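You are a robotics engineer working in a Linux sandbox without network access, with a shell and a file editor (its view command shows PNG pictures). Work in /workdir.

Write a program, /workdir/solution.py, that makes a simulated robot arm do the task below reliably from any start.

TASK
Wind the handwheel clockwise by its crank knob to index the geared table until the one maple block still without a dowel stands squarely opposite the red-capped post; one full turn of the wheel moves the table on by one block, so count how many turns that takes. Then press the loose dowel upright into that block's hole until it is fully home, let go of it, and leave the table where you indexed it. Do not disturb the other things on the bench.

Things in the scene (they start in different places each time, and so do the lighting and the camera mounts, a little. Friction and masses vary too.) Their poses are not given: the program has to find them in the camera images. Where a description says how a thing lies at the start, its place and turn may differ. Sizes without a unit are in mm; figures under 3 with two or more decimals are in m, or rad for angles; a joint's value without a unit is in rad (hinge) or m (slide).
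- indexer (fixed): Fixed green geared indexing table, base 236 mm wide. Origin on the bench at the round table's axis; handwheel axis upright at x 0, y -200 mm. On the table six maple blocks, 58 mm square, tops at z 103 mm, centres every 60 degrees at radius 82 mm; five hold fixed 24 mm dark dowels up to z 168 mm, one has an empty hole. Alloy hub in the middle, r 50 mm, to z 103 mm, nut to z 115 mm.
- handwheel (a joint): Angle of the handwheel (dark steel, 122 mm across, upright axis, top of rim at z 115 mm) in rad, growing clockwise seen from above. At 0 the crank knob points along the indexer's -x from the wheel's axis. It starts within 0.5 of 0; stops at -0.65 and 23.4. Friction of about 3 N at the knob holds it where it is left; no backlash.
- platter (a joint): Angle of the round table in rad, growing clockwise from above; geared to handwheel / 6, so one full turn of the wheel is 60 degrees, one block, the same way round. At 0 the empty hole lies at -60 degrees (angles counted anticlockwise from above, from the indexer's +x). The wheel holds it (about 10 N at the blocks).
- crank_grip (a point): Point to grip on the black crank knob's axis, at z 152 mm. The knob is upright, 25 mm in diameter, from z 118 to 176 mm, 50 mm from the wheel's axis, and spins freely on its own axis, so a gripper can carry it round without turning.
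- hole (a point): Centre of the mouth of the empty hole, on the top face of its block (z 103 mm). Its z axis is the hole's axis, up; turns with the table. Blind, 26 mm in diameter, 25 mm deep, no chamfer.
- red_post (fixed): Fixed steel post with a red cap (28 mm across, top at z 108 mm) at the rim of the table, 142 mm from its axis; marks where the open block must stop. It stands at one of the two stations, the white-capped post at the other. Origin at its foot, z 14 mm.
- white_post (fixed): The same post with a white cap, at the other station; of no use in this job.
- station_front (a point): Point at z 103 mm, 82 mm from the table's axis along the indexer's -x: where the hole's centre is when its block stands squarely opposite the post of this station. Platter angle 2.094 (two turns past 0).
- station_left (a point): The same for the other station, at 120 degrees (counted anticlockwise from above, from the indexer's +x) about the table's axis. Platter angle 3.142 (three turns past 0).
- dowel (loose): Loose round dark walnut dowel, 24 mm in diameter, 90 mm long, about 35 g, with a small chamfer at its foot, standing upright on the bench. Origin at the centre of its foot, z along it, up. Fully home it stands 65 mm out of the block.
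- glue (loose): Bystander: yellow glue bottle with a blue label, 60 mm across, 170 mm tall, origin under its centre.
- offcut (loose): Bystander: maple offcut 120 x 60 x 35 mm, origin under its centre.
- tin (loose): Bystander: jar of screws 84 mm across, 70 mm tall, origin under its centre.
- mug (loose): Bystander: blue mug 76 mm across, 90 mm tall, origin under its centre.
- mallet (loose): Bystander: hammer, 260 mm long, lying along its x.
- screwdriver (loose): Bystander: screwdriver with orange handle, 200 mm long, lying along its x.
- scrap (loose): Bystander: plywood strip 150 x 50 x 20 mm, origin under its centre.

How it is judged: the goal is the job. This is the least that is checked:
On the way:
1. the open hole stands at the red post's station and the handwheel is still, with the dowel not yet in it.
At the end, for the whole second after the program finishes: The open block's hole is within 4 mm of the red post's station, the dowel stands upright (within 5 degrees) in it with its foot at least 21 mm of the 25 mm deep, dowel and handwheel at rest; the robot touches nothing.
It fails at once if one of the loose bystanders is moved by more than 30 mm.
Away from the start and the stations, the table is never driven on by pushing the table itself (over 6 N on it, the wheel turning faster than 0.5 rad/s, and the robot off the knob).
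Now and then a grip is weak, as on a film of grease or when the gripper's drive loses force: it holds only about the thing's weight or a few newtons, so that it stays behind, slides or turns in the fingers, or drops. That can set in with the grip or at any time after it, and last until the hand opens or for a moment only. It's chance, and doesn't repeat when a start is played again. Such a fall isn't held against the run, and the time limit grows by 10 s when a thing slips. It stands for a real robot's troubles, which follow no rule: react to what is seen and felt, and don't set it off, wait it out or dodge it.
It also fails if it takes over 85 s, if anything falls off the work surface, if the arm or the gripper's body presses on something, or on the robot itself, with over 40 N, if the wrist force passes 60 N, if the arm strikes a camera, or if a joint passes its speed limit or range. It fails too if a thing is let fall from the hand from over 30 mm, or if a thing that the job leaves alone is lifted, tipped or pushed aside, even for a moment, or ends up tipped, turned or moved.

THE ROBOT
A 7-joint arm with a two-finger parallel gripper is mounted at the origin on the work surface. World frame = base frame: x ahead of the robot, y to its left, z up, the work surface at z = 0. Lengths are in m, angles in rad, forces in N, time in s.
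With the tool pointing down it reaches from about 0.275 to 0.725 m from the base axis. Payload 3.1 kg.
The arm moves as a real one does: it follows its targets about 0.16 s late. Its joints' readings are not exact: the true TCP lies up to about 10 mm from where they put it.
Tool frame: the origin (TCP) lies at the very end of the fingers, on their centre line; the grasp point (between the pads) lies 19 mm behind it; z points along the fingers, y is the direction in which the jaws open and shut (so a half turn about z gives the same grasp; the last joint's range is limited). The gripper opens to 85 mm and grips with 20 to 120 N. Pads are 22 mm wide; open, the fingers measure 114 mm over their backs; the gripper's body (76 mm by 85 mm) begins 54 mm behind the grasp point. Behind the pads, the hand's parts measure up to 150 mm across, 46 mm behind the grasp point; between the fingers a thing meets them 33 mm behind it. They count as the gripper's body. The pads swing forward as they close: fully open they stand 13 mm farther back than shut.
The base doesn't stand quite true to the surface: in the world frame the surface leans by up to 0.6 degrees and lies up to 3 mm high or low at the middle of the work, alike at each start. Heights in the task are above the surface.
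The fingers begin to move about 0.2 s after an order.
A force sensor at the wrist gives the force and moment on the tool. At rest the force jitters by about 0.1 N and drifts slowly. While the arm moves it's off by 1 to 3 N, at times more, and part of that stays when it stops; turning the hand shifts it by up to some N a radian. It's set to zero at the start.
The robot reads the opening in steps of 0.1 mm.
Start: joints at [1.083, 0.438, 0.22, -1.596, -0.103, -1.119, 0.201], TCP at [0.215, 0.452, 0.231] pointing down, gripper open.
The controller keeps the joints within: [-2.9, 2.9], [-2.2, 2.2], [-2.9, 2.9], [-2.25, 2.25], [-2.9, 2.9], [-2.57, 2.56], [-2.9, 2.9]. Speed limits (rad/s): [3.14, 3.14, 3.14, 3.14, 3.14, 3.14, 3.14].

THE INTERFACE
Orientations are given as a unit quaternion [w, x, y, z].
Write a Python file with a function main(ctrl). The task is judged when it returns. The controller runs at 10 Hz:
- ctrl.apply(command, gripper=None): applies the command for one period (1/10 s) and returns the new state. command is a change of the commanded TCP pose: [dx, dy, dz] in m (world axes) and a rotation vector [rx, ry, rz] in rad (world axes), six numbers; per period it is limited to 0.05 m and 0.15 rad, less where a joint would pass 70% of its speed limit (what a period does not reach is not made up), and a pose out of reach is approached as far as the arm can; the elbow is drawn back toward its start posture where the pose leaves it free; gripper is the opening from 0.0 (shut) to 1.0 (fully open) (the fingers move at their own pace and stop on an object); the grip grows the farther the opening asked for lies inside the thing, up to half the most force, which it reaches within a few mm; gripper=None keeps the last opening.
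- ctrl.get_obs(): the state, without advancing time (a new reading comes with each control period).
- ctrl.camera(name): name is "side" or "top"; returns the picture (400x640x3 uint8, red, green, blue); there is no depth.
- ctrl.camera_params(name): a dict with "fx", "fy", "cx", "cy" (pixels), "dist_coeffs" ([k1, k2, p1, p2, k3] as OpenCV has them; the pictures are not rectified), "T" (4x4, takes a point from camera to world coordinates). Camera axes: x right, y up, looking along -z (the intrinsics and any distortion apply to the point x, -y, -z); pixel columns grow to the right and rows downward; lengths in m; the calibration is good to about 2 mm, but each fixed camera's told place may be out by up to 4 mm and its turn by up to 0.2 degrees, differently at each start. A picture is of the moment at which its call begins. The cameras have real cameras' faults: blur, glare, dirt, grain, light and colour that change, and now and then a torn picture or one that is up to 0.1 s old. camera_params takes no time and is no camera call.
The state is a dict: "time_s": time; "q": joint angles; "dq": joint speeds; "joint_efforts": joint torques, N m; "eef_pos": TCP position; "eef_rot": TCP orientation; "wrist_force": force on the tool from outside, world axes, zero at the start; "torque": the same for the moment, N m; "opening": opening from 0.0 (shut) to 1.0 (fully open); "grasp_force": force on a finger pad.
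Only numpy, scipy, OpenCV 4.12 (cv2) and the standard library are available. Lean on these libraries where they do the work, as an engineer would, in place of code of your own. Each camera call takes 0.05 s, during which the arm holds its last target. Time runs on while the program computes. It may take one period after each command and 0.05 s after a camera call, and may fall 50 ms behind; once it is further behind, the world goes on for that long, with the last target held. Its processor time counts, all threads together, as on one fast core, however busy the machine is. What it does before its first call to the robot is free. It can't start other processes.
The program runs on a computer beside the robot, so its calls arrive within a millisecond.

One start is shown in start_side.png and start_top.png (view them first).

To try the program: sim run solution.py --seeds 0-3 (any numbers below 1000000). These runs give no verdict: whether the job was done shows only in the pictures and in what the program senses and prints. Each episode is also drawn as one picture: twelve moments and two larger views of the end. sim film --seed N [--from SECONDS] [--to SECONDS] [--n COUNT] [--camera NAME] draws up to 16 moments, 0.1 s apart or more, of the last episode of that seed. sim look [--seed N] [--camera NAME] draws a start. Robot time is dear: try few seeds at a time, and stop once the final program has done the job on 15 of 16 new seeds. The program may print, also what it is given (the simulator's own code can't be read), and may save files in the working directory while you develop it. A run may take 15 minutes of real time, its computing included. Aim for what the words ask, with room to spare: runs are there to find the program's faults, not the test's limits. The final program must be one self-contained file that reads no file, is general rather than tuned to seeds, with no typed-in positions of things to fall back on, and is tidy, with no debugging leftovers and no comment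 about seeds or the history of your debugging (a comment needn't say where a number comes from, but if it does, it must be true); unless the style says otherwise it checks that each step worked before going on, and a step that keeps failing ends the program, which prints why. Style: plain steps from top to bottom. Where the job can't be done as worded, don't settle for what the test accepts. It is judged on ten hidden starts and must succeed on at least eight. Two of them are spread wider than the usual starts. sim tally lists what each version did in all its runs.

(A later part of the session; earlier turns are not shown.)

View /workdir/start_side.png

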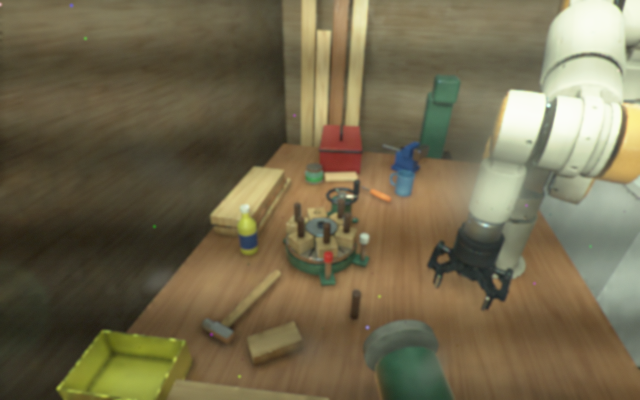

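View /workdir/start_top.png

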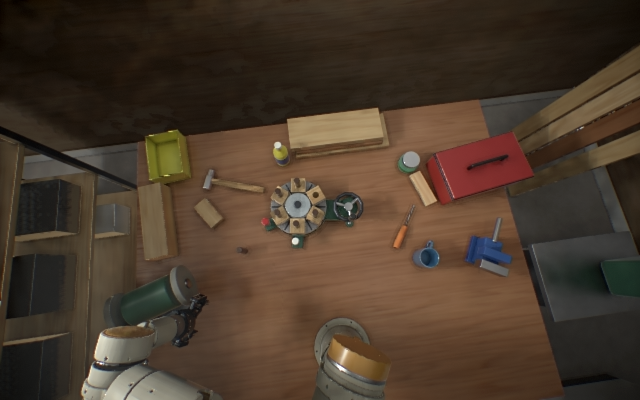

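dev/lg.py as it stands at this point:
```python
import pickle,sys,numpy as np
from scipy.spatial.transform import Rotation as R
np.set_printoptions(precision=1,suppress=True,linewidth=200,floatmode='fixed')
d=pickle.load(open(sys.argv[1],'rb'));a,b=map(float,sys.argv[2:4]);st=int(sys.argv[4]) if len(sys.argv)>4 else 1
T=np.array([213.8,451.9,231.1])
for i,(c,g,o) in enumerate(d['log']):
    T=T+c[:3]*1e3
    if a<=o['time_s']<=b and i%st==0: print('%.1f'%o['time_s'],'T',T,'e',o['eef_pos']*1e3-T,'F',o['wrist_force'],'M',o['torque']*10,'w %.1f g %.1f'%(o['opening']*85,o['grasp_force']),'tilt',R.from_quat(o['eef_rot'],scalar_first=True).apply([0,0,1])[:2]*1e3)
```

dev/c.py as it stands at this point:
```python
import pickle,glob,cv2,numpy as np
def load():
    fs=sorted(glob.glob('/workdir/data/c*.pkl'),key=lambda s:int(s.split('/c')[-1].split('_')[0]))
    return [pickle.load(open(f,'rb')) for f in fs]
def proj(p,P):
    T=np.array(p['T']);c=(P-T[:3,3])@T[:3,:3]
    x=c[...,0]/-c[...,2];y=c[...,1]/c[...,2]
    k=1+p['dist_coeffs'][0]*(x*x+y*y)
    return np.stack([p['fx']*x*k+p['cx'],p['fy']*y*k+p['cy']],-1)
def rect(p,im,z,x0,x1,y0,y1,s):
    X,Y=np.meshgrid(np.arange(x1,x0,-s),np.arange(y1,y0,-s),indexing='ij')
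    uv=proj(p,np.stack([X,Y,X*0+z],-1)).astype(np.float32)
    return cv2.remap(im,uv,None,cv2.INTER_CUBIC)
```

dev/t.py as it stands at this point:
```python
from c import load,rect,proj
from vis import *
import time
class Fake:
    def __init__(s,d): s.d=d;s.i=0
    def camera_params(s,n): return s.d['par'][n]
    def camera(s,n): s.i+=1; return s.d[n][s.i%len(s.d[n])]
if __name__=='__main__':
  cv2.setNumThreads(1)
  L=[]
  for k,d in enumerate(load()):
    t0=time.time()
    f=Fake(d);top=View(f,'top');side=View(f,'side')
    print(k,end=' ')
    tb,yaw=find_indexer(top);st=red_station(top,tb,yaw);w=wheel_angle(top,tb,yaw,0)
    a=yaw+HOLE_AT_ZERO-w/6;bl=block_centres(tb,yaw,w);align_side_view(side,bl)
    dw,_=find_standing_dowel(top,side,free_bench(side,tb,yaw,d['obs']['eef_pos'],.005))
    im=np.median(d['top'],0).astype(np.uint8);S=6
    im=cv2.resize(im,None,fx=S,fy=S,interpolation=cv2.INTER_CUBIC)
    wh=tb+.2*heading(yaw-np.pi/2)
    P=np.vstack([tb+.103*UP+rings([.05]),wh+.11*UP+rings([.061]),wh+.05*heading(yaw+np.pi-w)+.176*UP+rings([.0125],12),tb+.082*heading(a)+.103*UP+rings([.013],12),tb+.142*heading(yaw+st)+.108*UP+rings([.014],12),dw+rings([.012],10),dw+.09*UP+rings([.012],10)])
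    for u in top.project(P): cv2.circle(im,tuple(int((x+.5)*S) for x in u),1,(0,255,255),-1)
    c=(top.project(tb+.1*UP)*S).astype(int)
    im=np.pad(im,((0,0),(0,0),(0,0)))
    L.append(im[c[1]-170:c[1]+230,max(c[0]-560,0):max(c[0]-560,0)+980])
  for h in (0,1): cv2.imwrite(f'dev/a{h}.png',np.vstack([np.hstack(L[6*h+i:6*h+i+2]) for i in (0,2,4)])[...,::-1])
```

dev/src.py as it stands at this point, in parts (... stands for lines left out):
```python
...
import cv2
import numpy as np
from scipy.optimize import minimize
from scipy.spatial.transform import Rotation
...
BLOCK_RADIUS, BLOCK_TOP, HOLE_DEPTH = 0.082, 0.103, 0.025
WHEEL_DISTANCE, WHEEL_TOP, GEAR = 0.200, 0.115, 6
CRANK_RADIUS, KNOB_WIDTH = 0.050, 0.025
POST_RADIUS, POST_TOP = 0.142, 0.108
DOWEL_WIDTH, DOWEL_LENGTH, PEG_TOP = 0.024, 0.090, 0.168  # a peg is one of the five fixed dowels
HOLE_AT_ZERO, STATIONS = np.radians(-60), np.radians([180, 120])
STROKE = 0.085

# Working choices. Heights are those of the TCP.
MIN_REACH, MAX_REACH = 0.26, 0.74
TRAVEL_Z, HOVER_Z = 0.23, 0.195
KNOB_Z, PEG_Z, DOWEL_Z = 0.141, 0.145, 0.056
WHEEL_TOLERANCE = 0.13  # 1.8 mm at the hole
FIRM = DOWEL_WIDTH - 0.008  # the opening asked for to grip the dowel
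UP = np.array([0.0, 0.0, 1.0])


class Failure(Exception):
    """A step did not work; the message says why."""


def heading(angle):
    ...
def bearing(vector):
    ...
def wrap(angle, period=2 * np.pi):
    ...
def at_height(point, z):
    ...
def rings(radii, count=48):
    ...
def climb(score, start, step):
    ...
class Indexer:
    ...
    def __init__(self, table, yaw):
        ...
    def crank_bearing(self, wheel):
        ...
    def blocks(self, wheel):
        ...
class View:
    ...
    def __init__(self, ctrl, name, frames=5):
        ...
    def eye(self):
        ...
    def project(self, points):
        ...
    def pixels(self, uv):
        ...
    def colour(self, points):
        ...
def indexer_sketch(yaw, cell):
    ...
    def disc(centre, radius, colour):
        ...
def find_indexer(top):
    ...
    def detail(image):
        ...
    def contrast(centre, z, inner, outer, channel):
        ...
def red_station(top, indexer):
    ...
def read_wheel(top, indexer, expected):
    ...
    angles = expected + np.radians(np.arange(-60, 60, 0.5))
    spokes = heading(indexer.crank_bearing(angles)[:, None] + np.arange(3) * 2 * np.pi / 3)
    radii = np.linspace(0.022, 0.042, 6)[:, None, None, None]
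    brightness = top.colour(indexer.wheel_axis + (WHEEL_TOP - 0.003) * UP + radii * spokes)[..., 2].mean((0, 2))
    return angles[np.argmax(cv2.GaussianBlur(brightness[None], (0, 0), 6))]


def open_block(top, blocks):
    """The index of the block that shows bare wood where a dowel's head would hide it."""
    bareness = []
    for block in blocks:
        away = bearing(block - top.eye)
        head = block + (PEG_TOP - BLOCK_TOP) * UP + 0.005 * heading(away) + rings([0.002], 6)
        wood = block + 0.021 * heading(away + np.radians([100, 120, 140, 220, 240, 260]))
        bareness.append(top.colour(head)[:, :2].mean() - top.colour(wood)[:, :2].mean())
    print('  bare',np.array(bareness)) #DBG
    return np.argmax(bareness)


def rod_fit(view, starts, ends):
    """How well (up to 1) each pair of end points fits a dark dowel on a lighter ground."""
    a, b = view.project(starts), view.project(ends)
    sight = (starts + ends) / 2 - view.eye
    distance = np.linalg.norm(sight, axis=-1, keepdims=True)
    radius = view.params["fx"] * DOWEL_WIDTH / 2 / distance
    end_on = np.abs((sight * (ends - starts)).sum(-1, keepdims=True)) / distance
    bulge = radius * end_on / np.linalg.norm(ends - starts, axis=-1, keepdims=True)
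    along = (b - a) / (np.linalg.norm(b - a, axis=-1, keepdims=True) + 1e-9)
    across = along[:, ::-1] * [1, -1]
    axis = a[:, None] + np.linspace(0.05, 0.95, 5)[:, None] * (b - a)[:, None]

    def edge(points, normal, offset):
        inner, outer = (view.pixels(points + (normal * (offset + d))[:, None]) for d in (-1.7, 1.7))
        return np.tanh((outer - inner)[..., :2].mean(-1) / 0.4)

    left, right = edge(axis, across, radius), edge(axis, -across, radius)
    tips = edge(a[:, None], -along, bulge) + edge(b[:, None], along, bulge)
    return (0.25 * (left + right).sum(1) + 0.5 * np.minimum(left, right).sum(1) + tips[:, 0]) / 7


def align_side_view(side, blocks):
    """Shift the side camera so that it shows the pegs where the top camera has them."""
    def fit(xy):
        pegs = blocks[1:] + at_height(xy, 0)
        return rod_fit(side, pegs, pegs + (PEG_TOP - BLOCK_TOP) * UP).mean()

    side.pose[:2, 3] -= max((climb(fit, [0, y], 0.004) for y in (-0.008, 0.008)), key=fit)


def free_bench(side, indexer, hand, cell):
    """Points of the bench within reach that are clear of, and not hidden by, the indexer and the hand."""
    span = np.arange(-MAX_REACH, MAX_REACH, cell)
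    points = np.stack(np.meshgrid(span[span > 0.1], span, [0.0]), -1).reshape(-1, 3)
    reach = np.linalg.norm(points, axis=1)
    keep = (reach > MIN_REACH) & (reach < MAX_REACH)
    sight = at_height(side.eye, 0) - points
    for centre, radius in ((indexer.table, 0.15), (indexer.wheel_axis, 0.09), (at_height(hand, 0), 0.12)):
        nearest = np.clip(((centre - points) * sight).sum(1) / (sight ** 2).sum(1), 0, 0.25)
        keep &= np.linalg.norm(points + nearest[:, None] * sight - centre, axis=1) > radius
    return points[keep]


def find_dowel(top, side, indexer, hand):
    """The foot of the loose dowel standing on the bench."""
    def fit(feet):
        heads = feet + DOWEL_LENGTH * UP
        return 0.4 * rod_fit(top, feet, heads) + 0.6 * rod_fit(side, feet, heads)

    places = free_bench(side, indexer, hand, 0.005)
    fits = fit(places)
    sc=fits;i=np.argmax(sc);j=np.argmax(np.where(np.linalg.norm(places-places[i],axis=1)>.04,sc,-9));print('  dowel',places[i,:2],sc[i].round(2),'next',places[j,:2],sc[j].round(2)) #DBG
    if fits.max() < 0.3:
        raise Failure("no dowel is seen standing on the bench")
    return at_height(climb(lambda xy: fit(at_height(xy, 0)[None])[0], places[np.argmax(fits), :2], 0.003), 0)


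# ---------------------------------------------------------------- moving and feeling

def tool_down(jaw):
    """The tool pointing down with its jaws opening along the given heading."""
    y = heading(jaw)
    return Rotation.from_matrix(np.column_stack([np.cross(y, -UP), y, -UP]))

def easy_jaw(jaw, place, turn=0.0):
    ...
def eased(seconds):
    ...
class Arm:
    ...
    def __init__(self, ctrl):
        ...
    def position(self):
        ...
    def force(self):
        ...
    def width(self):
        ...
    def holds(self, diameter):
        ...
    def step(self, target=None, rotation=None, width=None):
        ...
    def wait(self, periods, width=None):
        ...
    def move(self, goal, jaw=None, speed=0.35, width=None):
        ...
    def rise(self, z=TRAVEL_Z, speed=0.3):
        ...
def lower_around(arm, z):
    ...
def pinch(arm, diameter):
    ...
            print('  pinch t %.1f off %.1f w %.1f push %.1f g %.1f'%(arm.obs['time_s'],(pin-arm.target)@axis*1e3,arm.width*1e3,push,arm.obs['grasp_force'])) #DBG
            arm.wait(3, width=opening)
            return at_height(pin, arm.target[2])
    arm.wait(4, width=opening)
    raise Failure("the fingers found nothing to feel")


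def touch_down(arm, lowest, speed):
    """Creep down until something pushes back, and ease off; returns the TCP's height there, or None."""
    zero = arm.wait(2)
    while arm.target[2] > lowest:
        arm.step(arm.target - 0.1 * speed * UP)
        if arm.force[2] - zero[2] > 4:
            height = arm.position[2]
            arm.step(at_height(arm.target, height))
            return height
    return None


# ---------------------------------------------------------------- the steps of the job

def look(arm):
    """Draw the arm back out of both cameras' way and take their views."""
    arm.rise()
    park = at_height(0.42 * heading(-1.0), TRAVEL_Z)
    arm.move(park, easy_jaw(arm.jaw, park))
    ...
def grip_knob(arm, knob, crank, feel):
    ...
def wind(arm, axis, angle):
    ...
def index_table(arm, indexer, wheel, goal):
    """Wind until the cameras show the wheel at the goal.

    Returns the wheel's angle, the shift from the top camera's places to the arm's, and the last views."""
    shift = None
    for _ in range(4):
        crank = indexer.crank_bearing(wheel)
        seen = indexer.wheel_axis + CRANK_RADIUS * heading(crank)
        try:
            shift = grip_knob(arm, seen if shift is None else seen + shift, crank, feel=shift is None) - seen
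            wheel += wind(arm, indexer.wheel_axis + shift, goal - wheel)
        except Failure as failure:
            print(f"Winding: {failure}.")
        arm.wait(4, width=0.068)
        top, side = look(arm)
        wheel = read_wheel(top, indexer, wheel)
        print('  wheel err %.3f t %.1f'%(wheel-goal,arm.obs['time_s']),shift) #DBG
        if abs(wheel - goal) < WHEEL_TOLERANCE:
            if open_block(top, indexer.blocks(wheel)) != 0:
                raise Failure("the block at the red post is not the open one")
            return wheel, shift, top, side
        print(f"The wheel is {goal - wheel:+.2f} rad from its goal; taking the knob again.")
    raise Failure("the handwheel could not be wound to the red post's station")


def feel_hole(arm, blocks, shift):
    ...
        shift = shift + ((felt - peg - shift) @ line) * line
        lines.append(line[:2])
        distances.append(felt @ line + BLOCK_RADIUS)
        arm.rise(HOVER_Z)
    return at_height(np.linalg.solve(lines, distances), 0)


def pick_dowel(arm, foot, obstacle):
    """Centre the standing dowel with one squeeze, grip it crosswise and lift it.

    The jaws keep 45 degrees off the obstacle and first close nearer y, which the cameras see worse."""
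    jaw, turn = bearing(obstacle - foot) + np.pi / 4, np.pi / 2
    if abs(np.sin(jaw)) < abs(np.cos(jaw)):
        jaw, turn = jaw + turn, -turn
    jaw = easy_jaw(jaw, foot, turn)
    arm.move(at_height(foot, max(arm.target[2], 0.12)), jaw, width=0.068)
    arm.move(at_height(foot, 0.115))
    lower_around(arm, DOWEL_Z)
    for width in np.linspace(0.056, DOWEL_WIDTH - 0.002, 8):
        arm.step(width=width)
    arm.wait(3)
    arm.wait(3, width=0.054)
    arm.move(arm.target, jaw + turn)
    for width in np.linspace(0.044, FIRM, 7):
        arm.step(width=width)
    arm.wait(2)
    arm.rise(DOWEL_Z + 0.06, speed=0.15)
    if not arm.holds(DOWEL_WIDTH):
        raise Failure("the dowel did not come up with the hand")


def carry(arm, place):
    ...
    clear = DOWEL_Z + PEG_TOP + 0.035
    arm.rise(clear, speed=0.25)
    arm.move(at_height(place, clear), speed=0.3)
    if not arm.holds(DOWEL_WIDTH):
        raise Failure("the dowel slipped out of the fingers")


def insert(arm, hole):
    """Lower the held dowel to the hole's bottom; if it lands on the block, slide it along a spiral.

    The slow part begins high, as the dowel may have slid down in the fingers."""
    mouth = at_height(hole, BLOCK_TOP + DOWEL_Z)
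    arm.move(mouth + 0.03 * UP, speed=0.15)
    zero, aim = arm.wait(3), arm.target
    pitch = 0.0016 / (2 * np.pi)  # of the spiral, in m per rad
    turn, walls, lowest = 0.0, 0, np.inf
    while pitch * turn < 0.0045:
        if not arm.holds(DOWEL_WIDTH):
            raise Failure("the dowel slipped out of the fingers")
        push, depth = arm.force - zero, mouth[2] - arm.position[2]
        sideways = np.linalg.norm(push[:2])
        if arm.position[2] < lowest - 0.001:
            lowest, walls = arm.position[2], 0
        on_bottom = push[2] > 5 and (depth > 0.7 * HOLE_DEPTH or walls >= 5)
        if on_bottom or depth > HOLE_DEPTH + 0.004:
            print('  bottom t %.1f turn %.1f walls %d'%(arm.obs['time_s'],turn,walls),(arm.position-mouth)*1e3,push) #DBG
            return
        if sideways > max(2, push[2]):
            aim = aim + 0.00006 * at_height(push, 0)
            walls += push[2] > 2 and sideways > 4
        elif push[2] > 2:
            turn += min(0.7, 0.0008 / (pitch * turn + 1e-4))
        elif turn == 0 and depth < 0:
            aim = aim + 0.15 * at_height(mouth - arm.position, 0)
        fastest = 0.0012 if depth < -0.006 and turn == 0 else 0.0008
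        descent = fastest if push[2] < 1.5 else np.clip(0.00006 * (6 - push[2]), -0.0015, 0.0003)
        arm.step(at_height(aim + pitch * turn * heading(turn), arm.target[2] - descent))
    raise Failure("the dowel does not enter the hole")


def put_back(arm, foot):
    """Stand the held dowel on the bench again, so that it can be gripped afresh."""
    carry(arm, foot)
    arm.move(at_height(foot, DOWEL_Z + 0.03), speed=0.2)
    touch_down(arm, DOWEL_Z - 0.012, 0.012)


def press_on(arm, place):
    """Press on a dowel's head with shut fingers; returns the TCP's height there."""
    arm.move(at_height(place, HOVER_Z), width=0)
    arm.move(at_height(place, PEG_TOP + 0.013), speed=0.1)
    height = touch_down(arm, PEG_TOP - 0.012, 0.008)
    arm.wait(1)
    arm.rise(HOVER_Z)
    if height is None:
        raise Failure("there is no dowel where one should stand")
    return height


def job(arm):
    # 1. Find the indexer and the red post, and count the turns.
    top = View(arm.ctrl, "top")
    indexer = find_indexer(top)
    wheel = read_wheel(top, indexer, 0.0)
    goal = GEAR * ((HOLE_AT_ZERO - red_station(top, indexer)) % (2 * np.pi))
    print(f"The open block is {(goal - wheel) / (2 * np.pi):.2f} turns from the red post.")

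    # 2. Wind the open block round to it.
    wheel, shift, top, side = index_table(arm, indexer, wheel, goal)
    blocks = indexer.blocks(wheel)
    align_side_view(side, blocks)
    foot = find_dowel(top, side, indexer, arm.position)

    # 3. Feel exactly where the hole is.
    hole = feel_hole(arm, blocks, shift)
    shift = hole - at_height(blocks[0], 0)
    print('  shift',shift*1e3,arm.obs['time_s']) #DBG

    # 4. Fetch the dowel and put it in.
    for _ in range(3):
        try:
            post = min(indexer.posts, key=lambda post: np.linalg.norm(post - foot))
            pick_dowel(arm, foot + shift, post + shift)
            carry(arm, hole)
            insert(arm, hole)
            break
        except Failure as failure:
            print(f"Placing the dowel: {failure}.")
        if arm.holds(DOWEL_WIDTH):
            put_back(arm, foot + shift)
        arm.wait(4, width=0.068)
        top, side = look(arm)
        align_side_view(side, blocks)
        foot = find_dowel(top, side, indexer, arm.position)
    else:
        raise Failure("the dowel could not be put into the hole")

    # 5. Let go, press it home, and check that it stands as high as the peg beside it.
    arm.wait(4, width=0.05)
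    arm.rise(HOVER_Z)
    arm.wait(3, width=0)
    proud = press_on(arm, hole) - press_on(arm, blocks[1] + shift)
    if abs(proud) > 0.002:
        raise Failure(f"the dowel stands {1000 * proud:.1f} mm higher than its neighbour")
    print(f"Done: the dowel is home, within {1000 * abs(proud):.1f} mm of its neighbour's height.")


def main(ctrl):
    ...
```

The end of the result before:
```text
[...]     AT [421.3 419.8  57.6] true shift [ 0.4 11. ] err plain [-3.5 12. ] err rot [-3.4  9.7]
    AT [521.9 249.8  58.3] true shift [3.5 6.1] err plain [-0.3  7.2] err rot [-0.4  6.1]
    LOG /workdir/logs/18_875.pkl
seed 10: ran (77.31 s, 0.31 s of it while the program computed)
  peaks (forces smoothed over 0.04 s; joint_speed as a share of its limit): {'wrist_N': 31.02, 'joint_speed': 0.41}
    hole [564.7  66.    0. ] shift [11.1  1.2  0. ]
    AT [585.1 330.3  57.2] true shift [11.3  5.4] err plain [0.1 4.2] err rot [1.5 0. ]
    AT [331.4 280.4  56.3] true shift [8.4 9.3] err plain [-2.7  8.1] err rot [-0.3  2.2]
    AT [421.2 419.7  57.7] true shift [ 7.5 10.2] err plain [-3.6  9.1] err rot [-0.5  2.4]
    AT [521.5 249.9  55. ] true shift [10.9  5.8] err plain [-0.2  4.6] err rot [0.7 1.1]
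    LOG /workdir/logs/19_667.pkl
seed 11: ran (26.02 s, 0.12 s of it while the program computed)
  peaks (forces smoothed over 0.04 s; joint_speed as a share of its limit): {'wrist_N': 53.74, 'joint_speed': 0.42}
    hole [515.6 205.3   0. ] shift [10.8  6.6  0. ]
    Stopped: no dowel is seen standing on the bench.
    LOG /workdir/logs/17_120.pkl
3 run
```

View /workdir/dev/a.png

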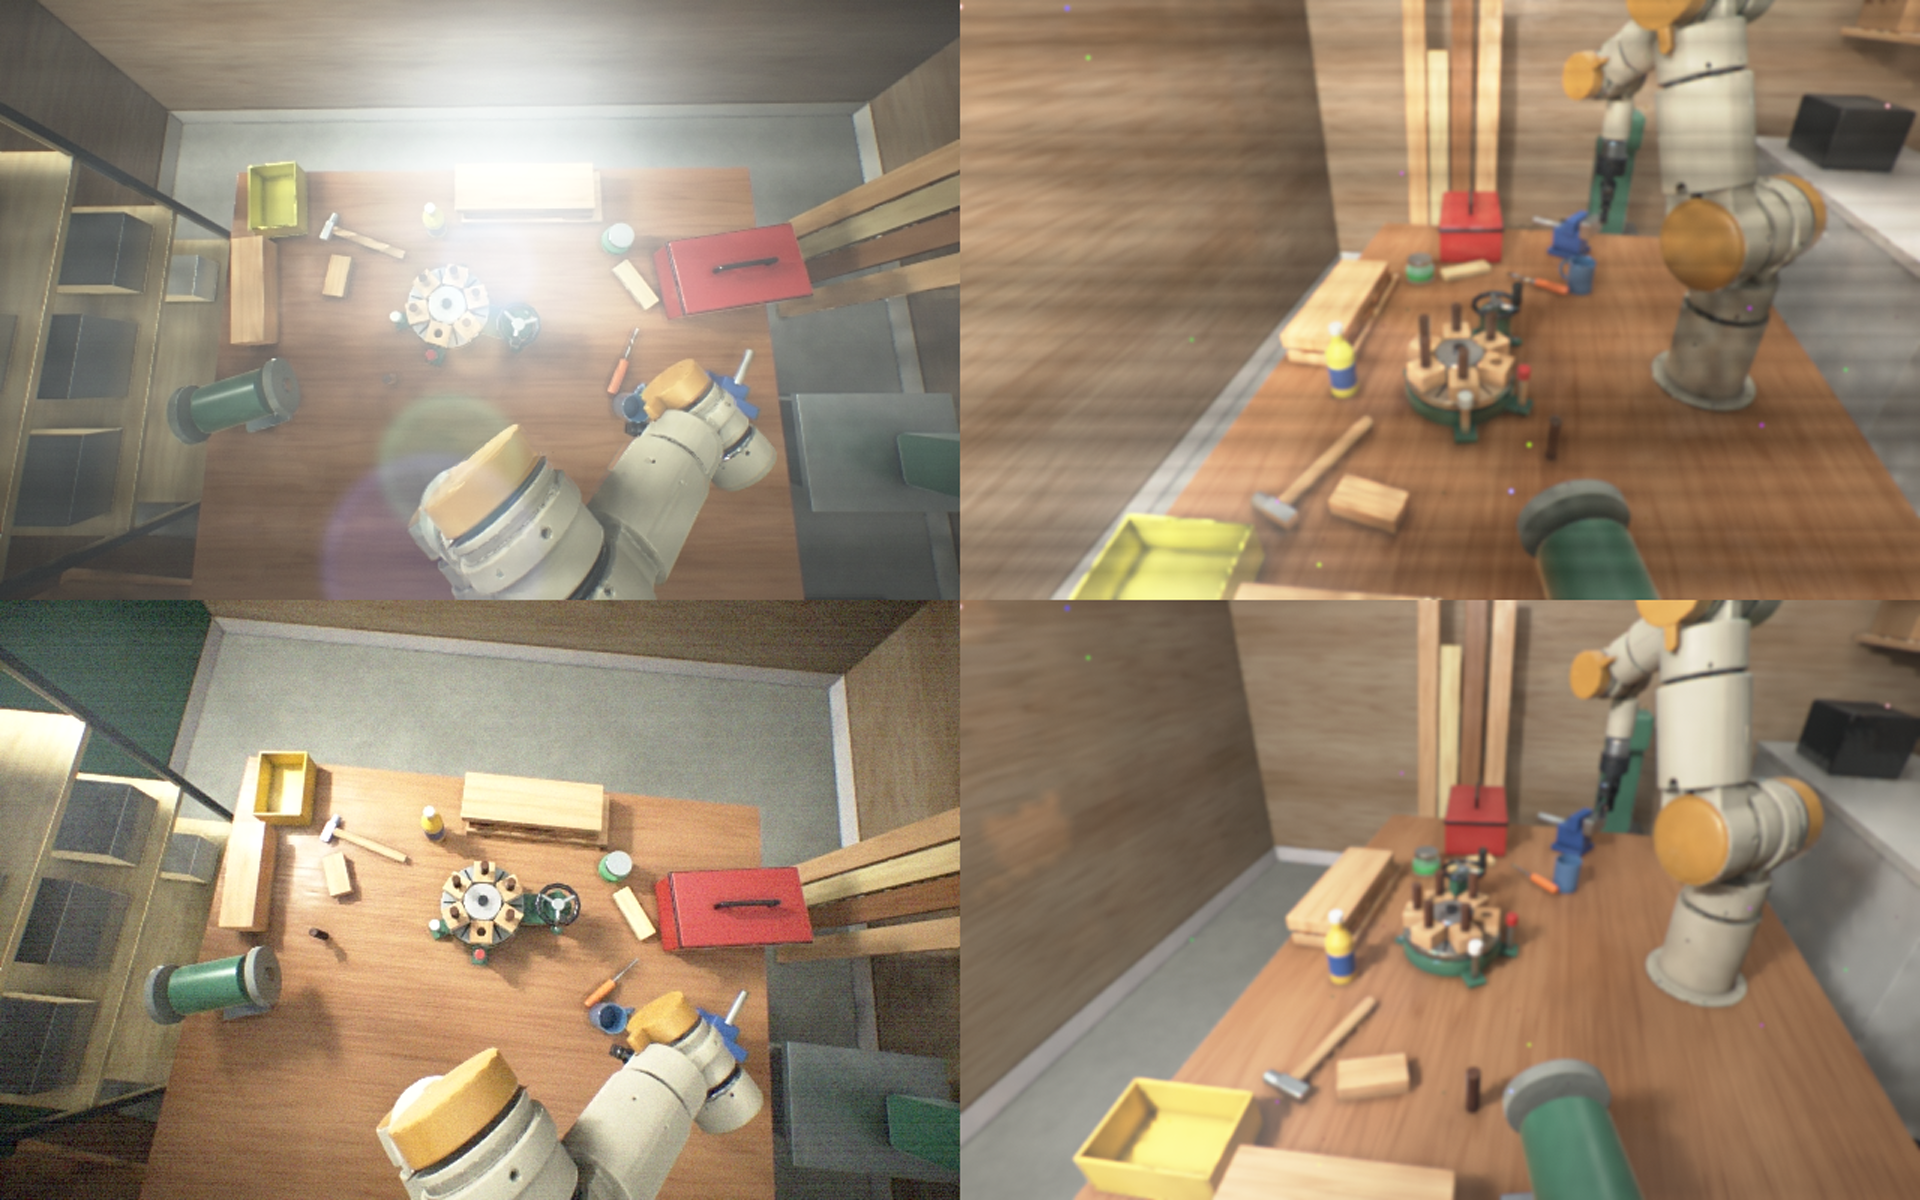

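```bash
cd /workdir; python3 dev/lg.py logs/17_120.pkl 15 26 | awk 'NR%2==0' | cut -c1-130 | tail -32; cat > dev/t3.py <<'E'
from c import load,proj
from src import *
from t import Fake
import pickle,glob,io,contextlib
np.set_printoptions(precision=1,suppress=True)
D=load()
for k,d in enumerate(D):
    top,side=View(Fake(d),'top'),View(Fake(d),'side')
    ix=find_indexer(top);w=read_wheel(top,ix,0);st=red_station(top,ix)
    post=ix.table+POST_RADIUS*heading(ix.yaw+st)+.099*UP
    u=side.project(post)
    g=np.stack(np.meshgrid(np.arange(-8,8.1,.5),np.arange(-8,8.1,.5)),-1)
    c=side.pixels(u+g);r=c[...,0]-c[...,1];wt=np.clip(r-(r.max()+np.median(r))/2,0,None)
    cen=u+(g*wt[...,None]).sum((0,1))/wt.sum()
    cap=climb(lambda xy:-np.linalg.norm(side.project(post+at_height(xy,0))-cen),[0,0],.003)
    e=side.eye.copy();align_side_view(side,ix.blocks(w));peg=(e-side.eye)[:2]
    with contextlib.redirect_stdout(io.StringIO()): f=find_dowel(top,side,ix,d['obs']['eef_pos'])
    fine=lambda v:climb(lambda xy:rod_fit(v,at_height(xy,0)[None],at_height(xy,.09)[None])[0],f[:2],.003)
    print(k,'cap',cap*1e3,'peg',peg*1e3,'dowel side-top',(fine(side)-fine(top)+peg)*1e3,r.max()-np.median(r))
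d=D[0]
def ray(n,u):
    p=d['par'][n];v=np.array([(u[0]-p['cx'])/p['fx'],-(u[1]-p['cy'])/p['fy'],-1]);return p['T'][:3,3],p['T'][:3,:3]@v
(a,u),(b,v)=ray('top',(182,257)),ray('side',(400,335))
t=np.linalg.lstsq(np.c_[u,-v],b-a,rcond=None)[0];print('grinder',(a+t[0]*u)*1e3,(b+t[1]*v)*1e3)
E
python3 dev/t3.py
```

```text
17.9 T [334.8 287.0 106.0] e [ -0.9  -2.6 -20.1] F [-2.3  2.3  0.9] M [-0.5  0.3  0.3] w 22.6 g 58.7 tilt [-3.5 -3.8]
18.1 T [334.8 287.0 116.0] e [ 0.6 -0.8 -6.8] F [-1.6  2.0  0.1] M [-0.2 -0.1  0.0] w 22.6 g 58.7 tilt [-0.0 -0.1]
18.3 T [334.8 287.0 115.5] e [ 1.2  0.0 -0.0] F [-0.8  2.4 -0.4] M [-0.3 -0.1  0.3] w 22.6 g 58.7 tilt [-0.1 -0.1]
18.5 T [334.8 287.0 115.0] e [1.9 0.7 0.9] F [-0.9  2.0 -0.6] M [-0.2 -0.1  0.0] w 22.6 g 58.7 tilt [-0.0 -0.0]
18.7 T [334.8 287.0 106.2] e [ 0.4 -0.9  7.7] F [-1.1  2.1 -0.3] M [-0.4 -0.1  0.1] w 22.6 g 58.7 tilt [-2.8 -2.8]
18.9 T [334.8 287.0  81.9] e [ 2.2  1.1 21.0] F [-1.1  2.2  0.8] M [-0.4 -0.1  0.0] w 22.6 g 58.6 tilt [3.4 3.8]
19.1 T [334.8 287.0  64.2] e [ 0.8 -0.3 13.2] F [-1.8  2.6 -0.4] M [-0.0 -0.2  0.1] w 22.6 g 58.7 tilt [-1.4 -1.2]
19.3 T [334.8 287.0  62.0] e [ 0.7 -0.7  2.2] F [-0.7  2.7 -0.4] M [-0.2 -0.3  0.1] w 22.6 g 58.7 tilt [-1.9 -2.1]
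19.5 T [334.8 287.0  61.0] e [ 1.0 -0.3  1.3] F [-1.0  2.4 -0.3] M [-0.2 -0.0  0.1] w 22.6 g 58.7 tilt [-0.9 -1.3]
19.7 T [334.8 287.0  59.0] e [ 1.1 -0.2  2.0] F [-0.7  2.2 -0.4] M [-0.1 -0.1  0.2] w 22.6 g 58.7 tilt [-0.4 -0.6]
19.9 T [334.8 287.0  57.0] e [ 1.0 -0.2  2.0] F [-0.9  1.9 -0.1] M [-0.2 -0.2 -0.1] w 22.6 g 58.7 tilt [-0.5 -0.6]
20.1 T [334.8 287.0  55.0] e [ 1.0 -0.3  1.8] F [-0.5  2.4 -0.3] M [-0.2 -0.2  0.2] w 22.6 g 58.7 tilt [-0.8 -1.0]
20.3 T [334.8 287.0  56.5] e [ 1.3 -0.5 -0.1] F [-7.1  2.0 33.5] M [-2.0 15.9  0.1] w 22.6 g 61.6 tilt [-0.4 -1.5]
20.5 T [334.8 287.0  56.5] e [ 1.5 -0.5 -0.2] F [-9.8  1.9 50.7] M [-2.3 23.5 -0.1] w 22.6 g 63.4 tilt [-0.7 -2.6]
20.7 T [334.8 287.0  56.5] e [ 1.5 -0.5 -0.2] F [-9.2  2.6 50.1] M [-1.1 21.6 -0.2] w 22.6 g 63.6 tilt [-0.9 -2.9]
20.9 T [334.8 287.0  56.5] e [-0.7 -1.9 -2.6] F [-2.0  1.7 -0.8] M [-0.8  0.6  0.1] w 35.8 g 0.0 tilt [-5.7 -5.9]
21.1 T [334.8 287.0  61.3] e [-0.1 -1.4 -6.5] F [-0.7  2.6 -0.2] M [-0.1 -0.2  0.1] w 65.2 g 0.0 tilt [-4.2 -4.6]
21.3 T [334.8 287.0  99.9] e [ -1.4  -2.7 -31.2] F [ 0.1  1.9 -1.4] M [-0.2  0.1  0.2] w 68.0 g 0.0 tilt [-5.4 -5.5]
21.5 T [334.8 287.0 157.7] e [ -1.0  -2.6 -44.5] F [-0.9  1.9  0.3] M [-0.0 -0.2  0.1] w 68.0 g 0.0 tilt [-4.6 -5.0]
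21.7 T [334.8 287.0 210.7] e [ -0.2  -1.9 -40.6] F [-2.2  2.5  0.6] M [-0.2  0.1  0.1] w 68.0 g 0.0 tilt [-2.3 -2.6]
21.9 T [334.8 287.0 230.0] e [  0.5  -1.3 -14.8] F [-0.4  3.9  2.0] M [-0.2 -0.0  0.1] w 68.0 g 0.0 tilt [1.0 0.5]
22.1 T [331.0 264.5 230.0] e [ 4.2 18.3 -1.3] F [-1.9  2.5  0.1] M [0.0 0.1 0.1] w 68.0 g 0.0 tilt [0.9 0.8]
22.3 T [320.6 202.7 230.0] e [ 8.8 45.3  0.2] F [-1.2  3.5 -0.8] M [ 0.5 -0.3  0.2] w 68.0 g 0.0 tilt [-1.4 -6.1]
22.5 T [309.3 135.3 230.0] e [10.4 49.6  1.3] F [-0.5  2.7 -1.1] M [-0.1 -0.2  0.4] w 68.0 g 0.0 tilt [-0.7 -6.5]
22.7 T [297.9  67.9 230.0] e [10.7 49.8  1.7] F [-1.5  1.9 -2.3] M [-0.3 -0.1  0.1] w 68.0 g 0.0 tilt [-0.5 -5.8]
22.9 T [286.6   0.5 230.0] e [10.7 50.0  1.8] F [-0.1  2.2  0.6] M [-0.2 -0.2  0.2] w 68.0 g 0.0 tilt [-0.7 -4.8]
23.1 T [275.2 -66.9 230.0] e [10.7 50.6  1.8] F [-0.6  3.8 -0.8] M [-0.3 -0.2  0.1] w 68.0 g 0.0 tilt [-0.6 -3.3]
23.3 T [ 263.8 -134.3  230.0] e [ 7.8 51.8  1.6] F [-0.3  2.6 -0.0] M [-0.4  0.3  0.2] w 68.0 g 0.0 tilt [-1.1 -0.1]
23.5 T [ 252.5 -201.7  230.0] e [10.5 52.3  1.7] F [-0.3  4.4 -0.9] M [-0.5 -0.1  0.2] w 68.0 g 0.0 tilt [ 4.0 -2.3]
23.7 T [ 241.1 -269.1  230.0] e [ 8.8 51.5  2.1] F [-0.8  3.2 -0.5] M [-0.6  0.4  0.1] w 68.0 g 0.0 tilt [ 1.5 -4.9]
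23.9 T [ 230.7 -330.9  230.0] e [ 7.7 46.4  2.2] F [-1.2  2.5  0.5] M [-0.6  0.0  0.2] w 68.0 g 0.0 tilt [-0.7 -5.6]
24.1 T [ 226.9 -353.4  230.0] e [ 2.1 17.3  1.5] F [-0.7  1.4  0.4] M [-1.5  0.2 -0.0] w 68.0 g 0.0 tilt [ 0.8 -3.8]
0 cap [0.4 8.6] peg [-1.1  9.8] dowel side-top [-0.3  4.9] 0.72436905
1 cap [1.4 1.9] peg [-0.3 -0.1] dowel side-top [ 3.2 -1.7] 0.7910042
2 cap [7.4 3. ] peg [6.  4.3] dowel side-top [  3.6 -15.6] 0.8018787
3 cap [1. 3.] peg [1.1 5.2] dowel side-top [3.  6.5] 0.6688123
4 cap [2.7 2. ] peg [2.7 2.5] dowel side-top [3.1 9.2] 0.7451463
5 cap [-6.6 15.2] peg [-1.5  0.2] dowel side-top [-1.7  1.5] 0.7037773
6 cap [0.8 4.1] peg [2.5 2.8] dowel side-top [0.3 5.8] 0.69283724
7 cap [1.2 9.1] peg [0.7 5.1] dowel side-top [ 0.3 12.7] 0.6589508
8 cap [-1.2 -1.1] peg [-1.6  1.6] dowel side-top [-1.   0.4] 0.71598387
9 cap [-1.2 16.5] peg [-5.1 13.6] dowel side-top [-5.3  6.3] 0.6753764
10 cap [ 7.5 -1.7] peg [ 8.1 -0.3] dowel side-top [0.6 6.3] 0.51482105
11 cap [4.2 8. ] peg [6.1 8.1] dowel side-top [5.6 4.2] 0.7139039
grinder [319.4 515.2 150.8] [315.3 515.6 151. ]
```

```bash
cd /workdir; python3 dev/lg.py logs/17_120.pkl 20.05 20.6; python3 - <<'E'
s=open('dev/src.py').read()
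a=s.index("def align_side_view");b=s.index("def free_bench")
s=s[:a]+'''def align_side_view(side, blocks):
    """Shift the side camera sideways and up so that it shows the pegs where the top camera has them."""
    def fit(xz):
        pegs = blocks[1:] + [xz[0], 0, xz[1]]
        return rod_fit(side, pegs, pegs + (PEG_TOP - BLOCK_TOP) * UP).mean()

    side.pose[[0, 2], 3] -= max((climb(fit, [0, z], 0.003) for z in (-0.005, 0.005)), key=fit)


'''+s[b:]
open('dev/src.py','w').write(s)
E
cat > dev/t4.py <<'E'
from c import load
import src,inspect
from src import *
from t import Fake
import pickle,glob,io,contextlib
np.set_printoptions(precision=2,suppress=True,linewidth=220)
C=[]
for d in load():
    top,side=View(Fake(d),'top'),View(Fake(d),'side');ix=find_indexer(top);align_side_view(side,ix.blocks(read_wheel(top,ix,0)));C.append((top,side,ix,d['obs']['eef_pos']))
for f in sorted(glob.glob('logs/*')):
    d=pickle.load(open(f,'rb'));P=d['pics']
    if len(P)<15 or f in('logs/0_284.pkl','logs/2_284.pkl'):continue
    V=lambda i:View(Fake({'par':d['par'],P[i][0]:[p[2] for p in P[i:i+5]]}),P[i][0])
    ix=find_indexer(V(0));n=len(P);top,side=V(n-10),V(n-5)
    w=read_wheel(top,ix,0 if P[5][0]=='side' else 6*((HOLE_AT_ZERO-red_station(top,ix))%(2*np.pi)))
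    align_side_view(side,ix.blocks(w));C.append((top,side,ix,np.array([.227,-.353,0])))
code=inspect.getsource(rod_fit)
for name,reps,wt in (('base',[],.4),('min',[('0.25 * (left','0.05 * (left'),('0.5 * np.min','0.9 * np.min')],.4),
  ('min.25',[('0.25 * (left','0.05 * (left'),('0.5 * np.min','0.9 * np.min'),('/ 0.4','/ 0.2')],.4),
  ('min.2 w.3',[('0.25 * (left','0.05 * (left'),('0.5 * np.min','0.9 * np.min'),('/ 0.4','/ 0.2')],.3),
  ('min.12',[('0.25 * (left','0.05 * (left'),('0.5 * np.min','0.9 * np.min'),('/ 0.4','/ 0.12')],.35),
  ('min.2 d2.2',[('0.25 * (left','0.05 * (left'),('0.5 * np.min','0.9 * np.min'),('/ 0.4','/ 0.25'),('(-1.7, 1.7)','(-2.3, 2.3)')],.35)):
    c=code
    for a,b in reps:c=c.replace(a,b)
    ns=dict(vars(src));exec(c,ns);rf=ns['rod_fit'];R=[]
    for top,side,ix,h in C:
        p=free_bench(side,ix,h,.005);s=wt*rf(top,p,p+.09*UP)+(1-wt)*rf(side,p,p+.09*UP)
        i=s.argmax();R.append((s[i],s[np.linalg.norm(p-p[i],axis=1)>.04].max()))
    R=np.array(R);print(name,'true',np.sort(R[:,0])[:6],'false',np.sort(R[:,1])[-5:],'margin',np.sort(R[:,0]-R[:,1])[:5])
E
python3 dev/t4.py
```

```text
20.1 T [334.8 287.0  55.0] e [ 1.0 -0.3  1.8] F [-0.5  2.4 -0.3] M [-0.2 -0.2  0.2] w 22.6 g 58.7 tilt [-0.8 -1.0]
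20.2 T [334.8 287.0  54.0] e [ 1.2 -0.4  2.5] F [-4.6  1.9 20.8] M [-1.8  9.7  0.1] w 22.6 g 60.4 tilt [-0.6 -1.3]
20.3 T [334.8 287.0  56.5] e [ 1.3 -0.5 -0.1] F [-7.1  2.0 33.5] M [-2.0 15.9  0.1] w 22.6 g 61.6 tilt [-0.4 -1.5]
20.4 T [334.8 287.0  56.5] e [ 1.4 -0.5 -0.1] F [-8.5  1.8 42.1] M [-2.4 20.0 -0.2] w 22.6 g 62.6 tilt [-0.5 -2.1]
20.5 T [334.8 287.0  56.5] e [ 1.5 -0.5 -0.2] F [-9.8  1.9 50.7] M [-2.3 23.5 -0.1] w 22.6 g 63.4 tilt [-0.7 -2.6]
base true [0.25 0.28 0.39 0.53 0.54 0.54] false [0.41 0.41 0.41 0.42 0.46] margin [0.05 0.07 0.08 0.11 0.19]
min true [0.24 0.27 0.37 0.48 0.49 0.52] false [0.36 0.37 0.38 0.38 0.39] margin [0.08 0.09 0.1  0.17 0.26]
min.25 true [0.41 0.45 0.54 0.7  0.71 0.72] false [0.54 0.57 0.57 0.58 0.58] margin [0.12 0.15 0.19 0.19 0.28]
min.2 w.3 true [0.47 0.5  0.63 0.69 0.7  0.7 ] false [0.56 0.56 0.59 0.6  0.6 ] margin [0.14 0.18 0.18 0.2  0.23]
min.12 true [0.57 0.62 0.66 0.76 0.77 0.78] false [0.67 0.7  0.71 0.73 0.73] margin [0.14 0.18 0.18 0.18 0.2 ]
min.2 d2.2 true [0.43 0.48 0.58 0.68 0.69 0.71] false [0.51 0.54 0.6  0.6  0.61] margin [0.13 0.18 0.23 0.23 0.26]
```

```bash
cd /workdir; python3 - <<'E'
s=open('dev/src.py').read()
def rep(a,b):
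    global s
    assert s.count(a)==1,a
    s=s.replace(a,b)
def sect(a,b,new):
    global s
    s=s[:s.index(a)]+new+s[s.index(b):]
rep("(-1.7, 1.7)","(-2, 2)");rep("mean(-1) / 0.4)","mean(-1) / 0.25)")
rep("0.25 * (left + right).sum(1) + 0.5 *","0.1 * (left + right).sum(1) + 0.8 *")
rep("FIRM = DOWEL_WIDTH - 0.008  # the opening asked for to grip the dowel\n","WEAK_GRIP = 25  # N; a sound grip on the dowel has about twice this\nTIME_LIMIT = 85\n")
sect("def open_block","def rod_fit",'''def bareness(top, block):
    """Near 0 if the block shows bare wood where a dowel's head would hide it, else below."""
    away = bearing(block - top.eye)
    head = block + (PEG_TOP - BLOCK_TOP) * UP + 0.005 * heading(away) + rings([0.002], 6)
    wood = block + 0.021 * heading(away + np.radians([100, 120, 140, 220, 240, 260]))
    return top.colour(head)[:, :2].mean() - top.colour(wood)[:, :2].mean()


''')
rep('''            if open_block(top, indexer.blocks(wheel)) != 0:
''','''            bare = [bareness(top, block) for block in indexer.blocks(wheel)]
            print('  bare',np.array(bare)) #DBG
            if bare[0] < max(bare) - 0.2:
''')
sect("def find_dowel","# ---------------------------------------------------------------- moving",'''def find_dowel(top, side, indexer, hand, least_fit):
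    """The foot of the loose dowel standing on the bench, and how well it fits."""
    def fit(feet):
        heads = feet + DOWEL_LENGTH * UP
        return 0.35 * rod_fit(top, feet, heads) + 0.65 * rod_fit(side, feet, heads)

    places = free_bench(side, indexer, hand, 0.005)
    fits = fit(places)
    sc=fits;i=np.argmax(sc);j=np.argmax(np.where(np.linalg.norm(places-places[i],axis=1)>.04,sc,-9));print('  dowel',places[i,:2],sc[i].round(2),'next',places[j,:2],sc[j].round(2)) #DBG
    if fits.max() < least_fit:
        raise Failure("no dowel is seen standing on the bench")
    xy = climb(lambda xy: fit(at_height(xy, 0)[None])[0], places[np.argmax(fits), :2], 0.003)
    return at_height(xy, 0), fits.max()


''')
sect("def touch_down","# ---------------------------------------------------------------- the steps",'''def touch_down(arm, lowest):
    """Creep down until something pushes back, and ease off; returns the TCP's height there, or None."""
    zero = arm.wait(2)
    while arm.target[2] > lowest:
        arm.step(arm.target - 0.0007 * UP)
        if arm.force[2] - zero[2] > 4:
            height = arm.position[2]
            arm.step(at_height(arm.target, height + 0.002))
            return height
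    return None


''')
sect("def pick_dowel","def carry",'''def squeeze(arm):
    """Close gently on the dowel; True if it is then firmly held."""
    for width in np.arange(arm.width - 0.01, DOWEL_WIDTH, -0.0045):
        arm.step(width=width)
    arm.wait(4, width=DOWEL_WIDTH - 0.003)
    print('  squeeze t %.1f w %.1f g %.1f'%(arm.obs['time_s'],arm.width*1e3,arm.obs['grasp_force'])) #DBG
    return arm.holds(DOWEL_WIDTH) and arm.obs["grasp_force"] > WEAK_GRIP


def pick_dowel(arm, foot, post):
    """Centre the standing dowel between the pads by squeezing it crosswise, then lift it."""
    # The first squeeze is along y, which the cameras see worst; beside a post the jaws keep 45 degrees off it.
    jaw, turn = np.pi / 2, np.pi / 2
    if np.linalg.norm(post - foot) < 0.12:
        jaw = bearing(post - foot) + np.pi / 4
        if abs(np.sin(jaw)) < abs(np.cos(jaw)):
            jaw, turn = jaw + turn, -turn
    jaw = easy_jaw(jaw, foot, turn)
    arm.move(at_height(foot, arm.target[2]), jaw, width=0.07)
    arm.move(at_height(foot, 0.115))
    lower_around(arm, DOWEL_Z)

    caught = squeeze(arm)
    for next_jaw in (jaw + turn, jaw, jaw + turn):
        arm.wait(3 if caught else 5, width=0.05 if caught else 0.076)
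        arm.move(arm.target, next_jaw)
        caught_before, caught = caught, squeeze(arm)
        if caught and caught_before:
            break
    else:
        raise Failure("the fingers do not catch the dowel")

    for _ in range(4):
        while arm.target[2] < DOWEL_Z + 0.02 and arm.obs["grasp_force"] > WEAK_GRIP:
            arm.step(arm.target + 0.004 * UP)
        if arm.obs["grasp_force"] > WEAK_GRIP:
            break
        print("The grip went weak; setting the dowel down and gripping again.")
        arm.step(at_height(arm.target, arm.position[2]))
        touch_down(arm, DOWEL_Z)
        arm.wait(4, width=0.05)
        arm.move(at_height(arm.target, DOWEL_Z))
        squeeze(arm)
    arm.rise(DOWEL_Z + 0.06, speed=0.15)
    if not arm.holds(DOWEL_WIDTH):
        raise Failure("the dowel did not come up with the hand")


''')
sect("def insert","def put_back",'''def insert(arm, hole):
    """Lower the held dowel to the hole's bottom; if it lands on the block, slide it along a spiral.

    The dowel may have slid down in the fingers. So the slow part begins high, and a stop
    with walls felt round it also counts as the bottom."""
    mouth = at_height(hole, BLOCK_TOP + DOWEL_Z)
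    arm.move(mouth + 0.018 * UP, speed=0.15)
    zero, aim = arm.wait(3), arm.target
    pitch = 0.0016 / (2 * np.pi)  # of the spiral, in m per rad
    turn, walls, lowest = 0.0, 0, np.inf
    give_up = arm.obs["time_s"] + 20
    while pitch * turn < 0.0045 and arm.obs["time_s"] < give_up:
        if not arm.holds(DOWEL_WIDTH):
            raise Failure("the dowel slipped out of the fingers")
        push, height = arm.force - zero, arm.position[2]
        sideways, depth = np.linalg.norm(push[:2]), mouth[2] - height
        if height < lowest - 0.001:
            lowest, walls = height, 0
        on_bottom = push[2] > 5 and (depth > 0.7 * HOLE_DEPTH or walls >= 5)
        if on_bottom or depth > HOLE_DEPTH + 0.004:
            print('  bottom t %.1f turn %.1f walls %d'%(arm.obs['time_s'],turn,walls),(arm.position-mouth)*1e3,push) #DBG
            arm.step(at_height(arm.target, height + 0.001))
            return
        if sideways > max(2, push[2]):  # against the hole's wall: give way
            aim = aim + 0.00006 * at_height(push, 0)
            walls += push[2] > 2 and sideways > 4
        elif push[2] > 2:  # resting on something: search
            turn += min(0.7, 0.0008 / (pitch * turn + 1e-4))
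        elif turn == 0 and depth < 0:  # still in the air: trim the aim
            aim = aim + 0.15 * at_height(mouth - arm.position, 0)
        descent = 0.0007 if push[2] < 1.5 else min(0.00006 * (6 - push[2]), 0.0003)
        z = height + 0.001 if push[2] > 20 else arm.target[2] - descent
        arm.step(at_height(aim + pitch * turn * heading(turn), z))
    raise Failure("the dowel does not enter the hole")


''')
rep("touch_down(arm, DOWEL_Z - 0.012, 0.012)","touch_down(arm, DOWEL_Z - 0.012)")
rep("arm.move(at_height(foot, DOWEL_Z + 0.03), speed=0.2)","arm.move(at_height(foot, DOWEL_Z + 0.025), speed=0.2)")
rep("touch_down(arm, PEG_TOP - 0.012, 0.008)\n    arm.wait(1)\n","touch_down(arm, PEG_TOP - 0.012)\n")
rep("    foot = find_dowel(top, side, indexer, arm.position)\n\n","    foot, fit = find_dowel(top, side, indexer, arm.position, least_fit=0.3)\n\n")
rep("        foot = find_dowel(top, side, indexer, arm.position)\n","        foot, _ = find_dowel(top, side, indexer, arm.position, least_fit=0.75 * fit)\n")
rep('''    # 4. Fetch the dowel and put it in.
    for _ in range(3):
        try:
            post = min(indexer.posts, key=lambda post: np.linalg.norm(post - foot))
            pick_dowel(arm, foot + shift, post + shift)
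''','''    # 4. Fetch the dowel and put it in. The shift is mostly the arm's own error, so it swings with the arm.
    for _ in range(3):
        swung = Rotation.from_rotvec((bearing(foot) - bearing(hole)) * UP).apply(shift)
        post = min(indexer.posts, key=lambda post: np.linalg.norm(post - foot))
        try:
            pick_dowel(arm, foot + swung, post + swung)
''')
rep("put_back(arm, foot + shift)","put_back(arm, foot + swung)")
rep('''    arm.wait(3, width=0)
''','''    if arm.obs["time_s"] > TIME_LIMIT - 10:
        print("The dowel was lowered to the hole's bottom; no time is left to check its height.")
        return
    arm.wait(3, width=0)
''')
open('dev/src.py','w').write(s)
E
cat dev/src.py dev/tail.py > dev/full.py; sim run dev/full.py --seeds 9,11,12,13,14,15,16,17 | grep -v -e pinch -e drawn -e printed -e wound
```

```text
seed 9: ran (61.58 s, 0.23 s of it while the program computed)
  peaks (forces smoothed over 0.04 s; joint_speed as a share of its limit): {'wrist_N': 27.1, 'joint_speed': 0.49}
    The open block is 1.94 turns from the red post.
      wheel err -0.012 t 23.7 [ 0.007 -0.005  0.   ]
      bare [-0.188 -0.477 -0.444 -0.442 -0.426 -0.428]
      dowel [0.445 0.455] 0.95 next [0.55  0.435] 0.58
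      shift [ 6.738 -2.174  0.   ] 34.375
      squeeze t 38.7 w 22.6 g 58.6
      squeeze t 41.3 w 22.6 g 58.6
      bottom t 52.9 turn 0.0 walls 0 [  0.095  -0.098 -26.567] [-1.504  0.867  8.327]
    Done: the dowel is home, within 0.0 mm of its neighbour's height.
    LOG /workdir/logs/22_875.pkl
seed 11: ran (58.74 s, 0.09 s of it while the program computed)
  peaks (forces smoothed over 0.04 s; joint_speed as a share of its limit): {'wrist_N': 30.02, 'joint_speed': 0.48}
    The open block is 2.03 turns from the red post.
      wheel err -0.039 t 22.6 [0.012 0.002 0.   ]
      bare [-0.047 -0.077 -0.073 -0.057 -0.138 -0.155]
      dowel [0.33  0.295] 0.41 next [0.555 0.46 ] 0.29
      shift [12.123  5.829  0.   ] 33.4417
      squeeze t 37.2 w 22.6 g 58.8
      squeeze t 39.8 w 22.6 g 58.6
      bottom t 50.2 turn 0.0 walls 0 [  0.066   0.005 -23.985] [-0.727  0.137  5.046]
    Done: the dowel is home, within 0.2 mm of its neighbour's height.
    LOG /workdir/logs/21_120.pkl
seed 12: ran (60.38 s, 0.12 s of it while the program computed)
  peaks (forces smoothed over 0.04 s; joint_speed as a share of its limit): {'wrist_N': 26.09, 'joint_speed': 0.49}
    The open block is 2.00 turns from the red post.
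      wheel err -0.017 t 23.3 [ 0.011 -0.004  0.   ]
      bare [-0.085 -0.383 -0.174 -0.356 -0.433 -0.434]
      dowel [0.385 0.295] 0.91 next [0.515 0.48 ] 0.49
      shift [10.653 -2.475  0.   ] 34.075
      squeeze t 38.2 w 22.6 g 58.7
      squeeze t 40.8 w 22.6 g 58.6
      bottom t 51.9 turn 0.7 walls 0 [ -0.944  -0.766 -24.766] [-1.298  0.593 10.911]
    Done: the dowel is home, within 0.1 mm of its neighbour's height.
    LOG /workdir/logs/20_777.pkl
seed 13: ran (65.06 s, 0.21 s of it while the program computed)
  peaks (forces smoothed over 0.04 s; joint_speed as a share of its limit): {'wrist_N': 27.08, 'joint_speed': 0.57}
    The open block is 3.01 turns from the red post.
      wheel err -0.035 t 27.7 [ 0.006 -0.004  0.   ]
      bare [ 0.026 -0.394 -0.458 -0.399 -0.373 -0.339]
      dowel [0.505 0.37 ] 0.87 next [0.47 0.05] 0.44
      shift [ 3.51  -0.915  0.   ] 39.1583
      squeeze t 43.4 w 22.6 g 58.6
      squeeze t 46.0 w 22.6 g 59.0
      bottom t 56.5 turn 0.0 walls 0 [  0.04    0.022 -23.036] [-0.227  0.739  6.58 ]
    Done: the dowel is home, within 0.2 mm of its neighbour's height.
    LOG /workdir/logs/23_115.pkl
seed 14: ran (60.54 s, 0.19 s of it while the program computed)
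  peaks (forces smoothed over 0.04 s; joint_speed as a share of its limit): {'wrist_N': 27.27, 'joint_speed': 0.48}
    The open block is 1.96 turns from the red post.
      wheel err -0.027 t 23.4 [ 0.008 -0.007  0.   ]
      bare [-0.068 -0.584 -0.565 -0.428 -0.508 -0.449]
      dowel [0.525 0.255] 0.87 next [ 0.405 -0.115] 0.43
      shift [ 9.396 -4.437  0.   ] 33.9417
      squeeze t 38.0 w 22.6 g 58.6
      squeeze t 40.6 w 22.6 g 58.6
      bottom t 51.8 turn 0.0 walls 0 [  0.059  -0.07  -25.173] [-1.248  0.723  7.574]
    Done: the dowel is home, within 0.2 mm of its neighbour's height.
    LOG /workdir/logs/24_185.pkl
seed 15: ran (60.88 s, 0.23 s of it while the program computed)
  peaks (forces smoothed over 0.04 s; joint_speed as a share of its limit): {'wrist_N': 28.25, 'joint_speed': 0.48}
    The open block is 1.93 turns from the red post.
      wheel err 0.006 t 23.5 [ 0.009 -0.001  0.   ]
      bare [-0.344 -0.501 -0.532 -0.547 -0.541 -0.47 ]
      dowel [0.425 0.34 ] 0.98 next [0.51  0.475] 0.57
      shift [8.977 0.907 0.   ] 34.4833
      squeeze t 38.6 w 22.6 g 58.6
      squeeze t 41.2 w 22.6 g 58.6
      bottom t 52.2 turn 0.0 walls 0 [  0.042  -0.004 -25.309] [-1.529  0.582  5.84 ]
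    Done: the dowel is home, within 0.0 mm of its neighbour's height.
    LOG /workdir/logs/25_689.pkl
seed 16: ran (63.39 s, 0.14 s of it while the program computed)
  peaks (forces smoothed over 0.04 s; joint_speed as a share of its limit): {'wrist_N': 27.99, 'joint_speed': 0.5}
    The open block is 2.97 turns from the red post.
      wheel err -0.037 t 26.4 [0.012 0.003 0.   ]
      bare [ 0.044 -0.383 -0.43  -0.381 -0.506 -0.346]
      dowel [0.555 0.325] 0.86 next [0.55 0.43] 0.5
      shift [7.576 6.901 0.   ] 37.5917
      squeeze t 41.9 w 22.6 g 58.6
      squeeze t 44.5 w 22.6 g 59.0
      bottom t 54.8 turn 0.7 walls 0 [  0.153   0.072 -22.679] [-2.071  0.865  9.194]
    Done: the dowel is home, within 0.2 mm of its neighbour's height.
    LOG /workdir/logs/26_982.pkl
seed 17: ran (58.78 s, 0.23 s of it while the program computed)
  peaks (forces smoothed over 0.04 s; joint_speed as a share of its limit): {'wrist_N': 27.11, 'joint_speed': 0.49}
    The open block is 1.93 turns from the red post.
      wheel err 0.011 t 22.2 [ 0.014 -0.002  0.   ]
      bare [-0.26  -0.559 -0.581 -0.375 -0.47  -0.346]
      dowel [0.39  0.245] 0.85 next [0.395 0.205] 0.4
      shift [14.622 -0.602  0.   ] 33.175
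      squeeze t 37.0 w 22.6 g 58.7
      squeeze t 39.6 w 22.6 g 58.6
      bottom t 50.2 turn 0.7 walls 0 [  0.125  -0.048 -24.214] [-2.367  1.037 12.053]
    Done: the dowel is home, within 0.0 mm of its neighbour's height.
    LOG /workdir/logs/27_830.pkl
8 run
```

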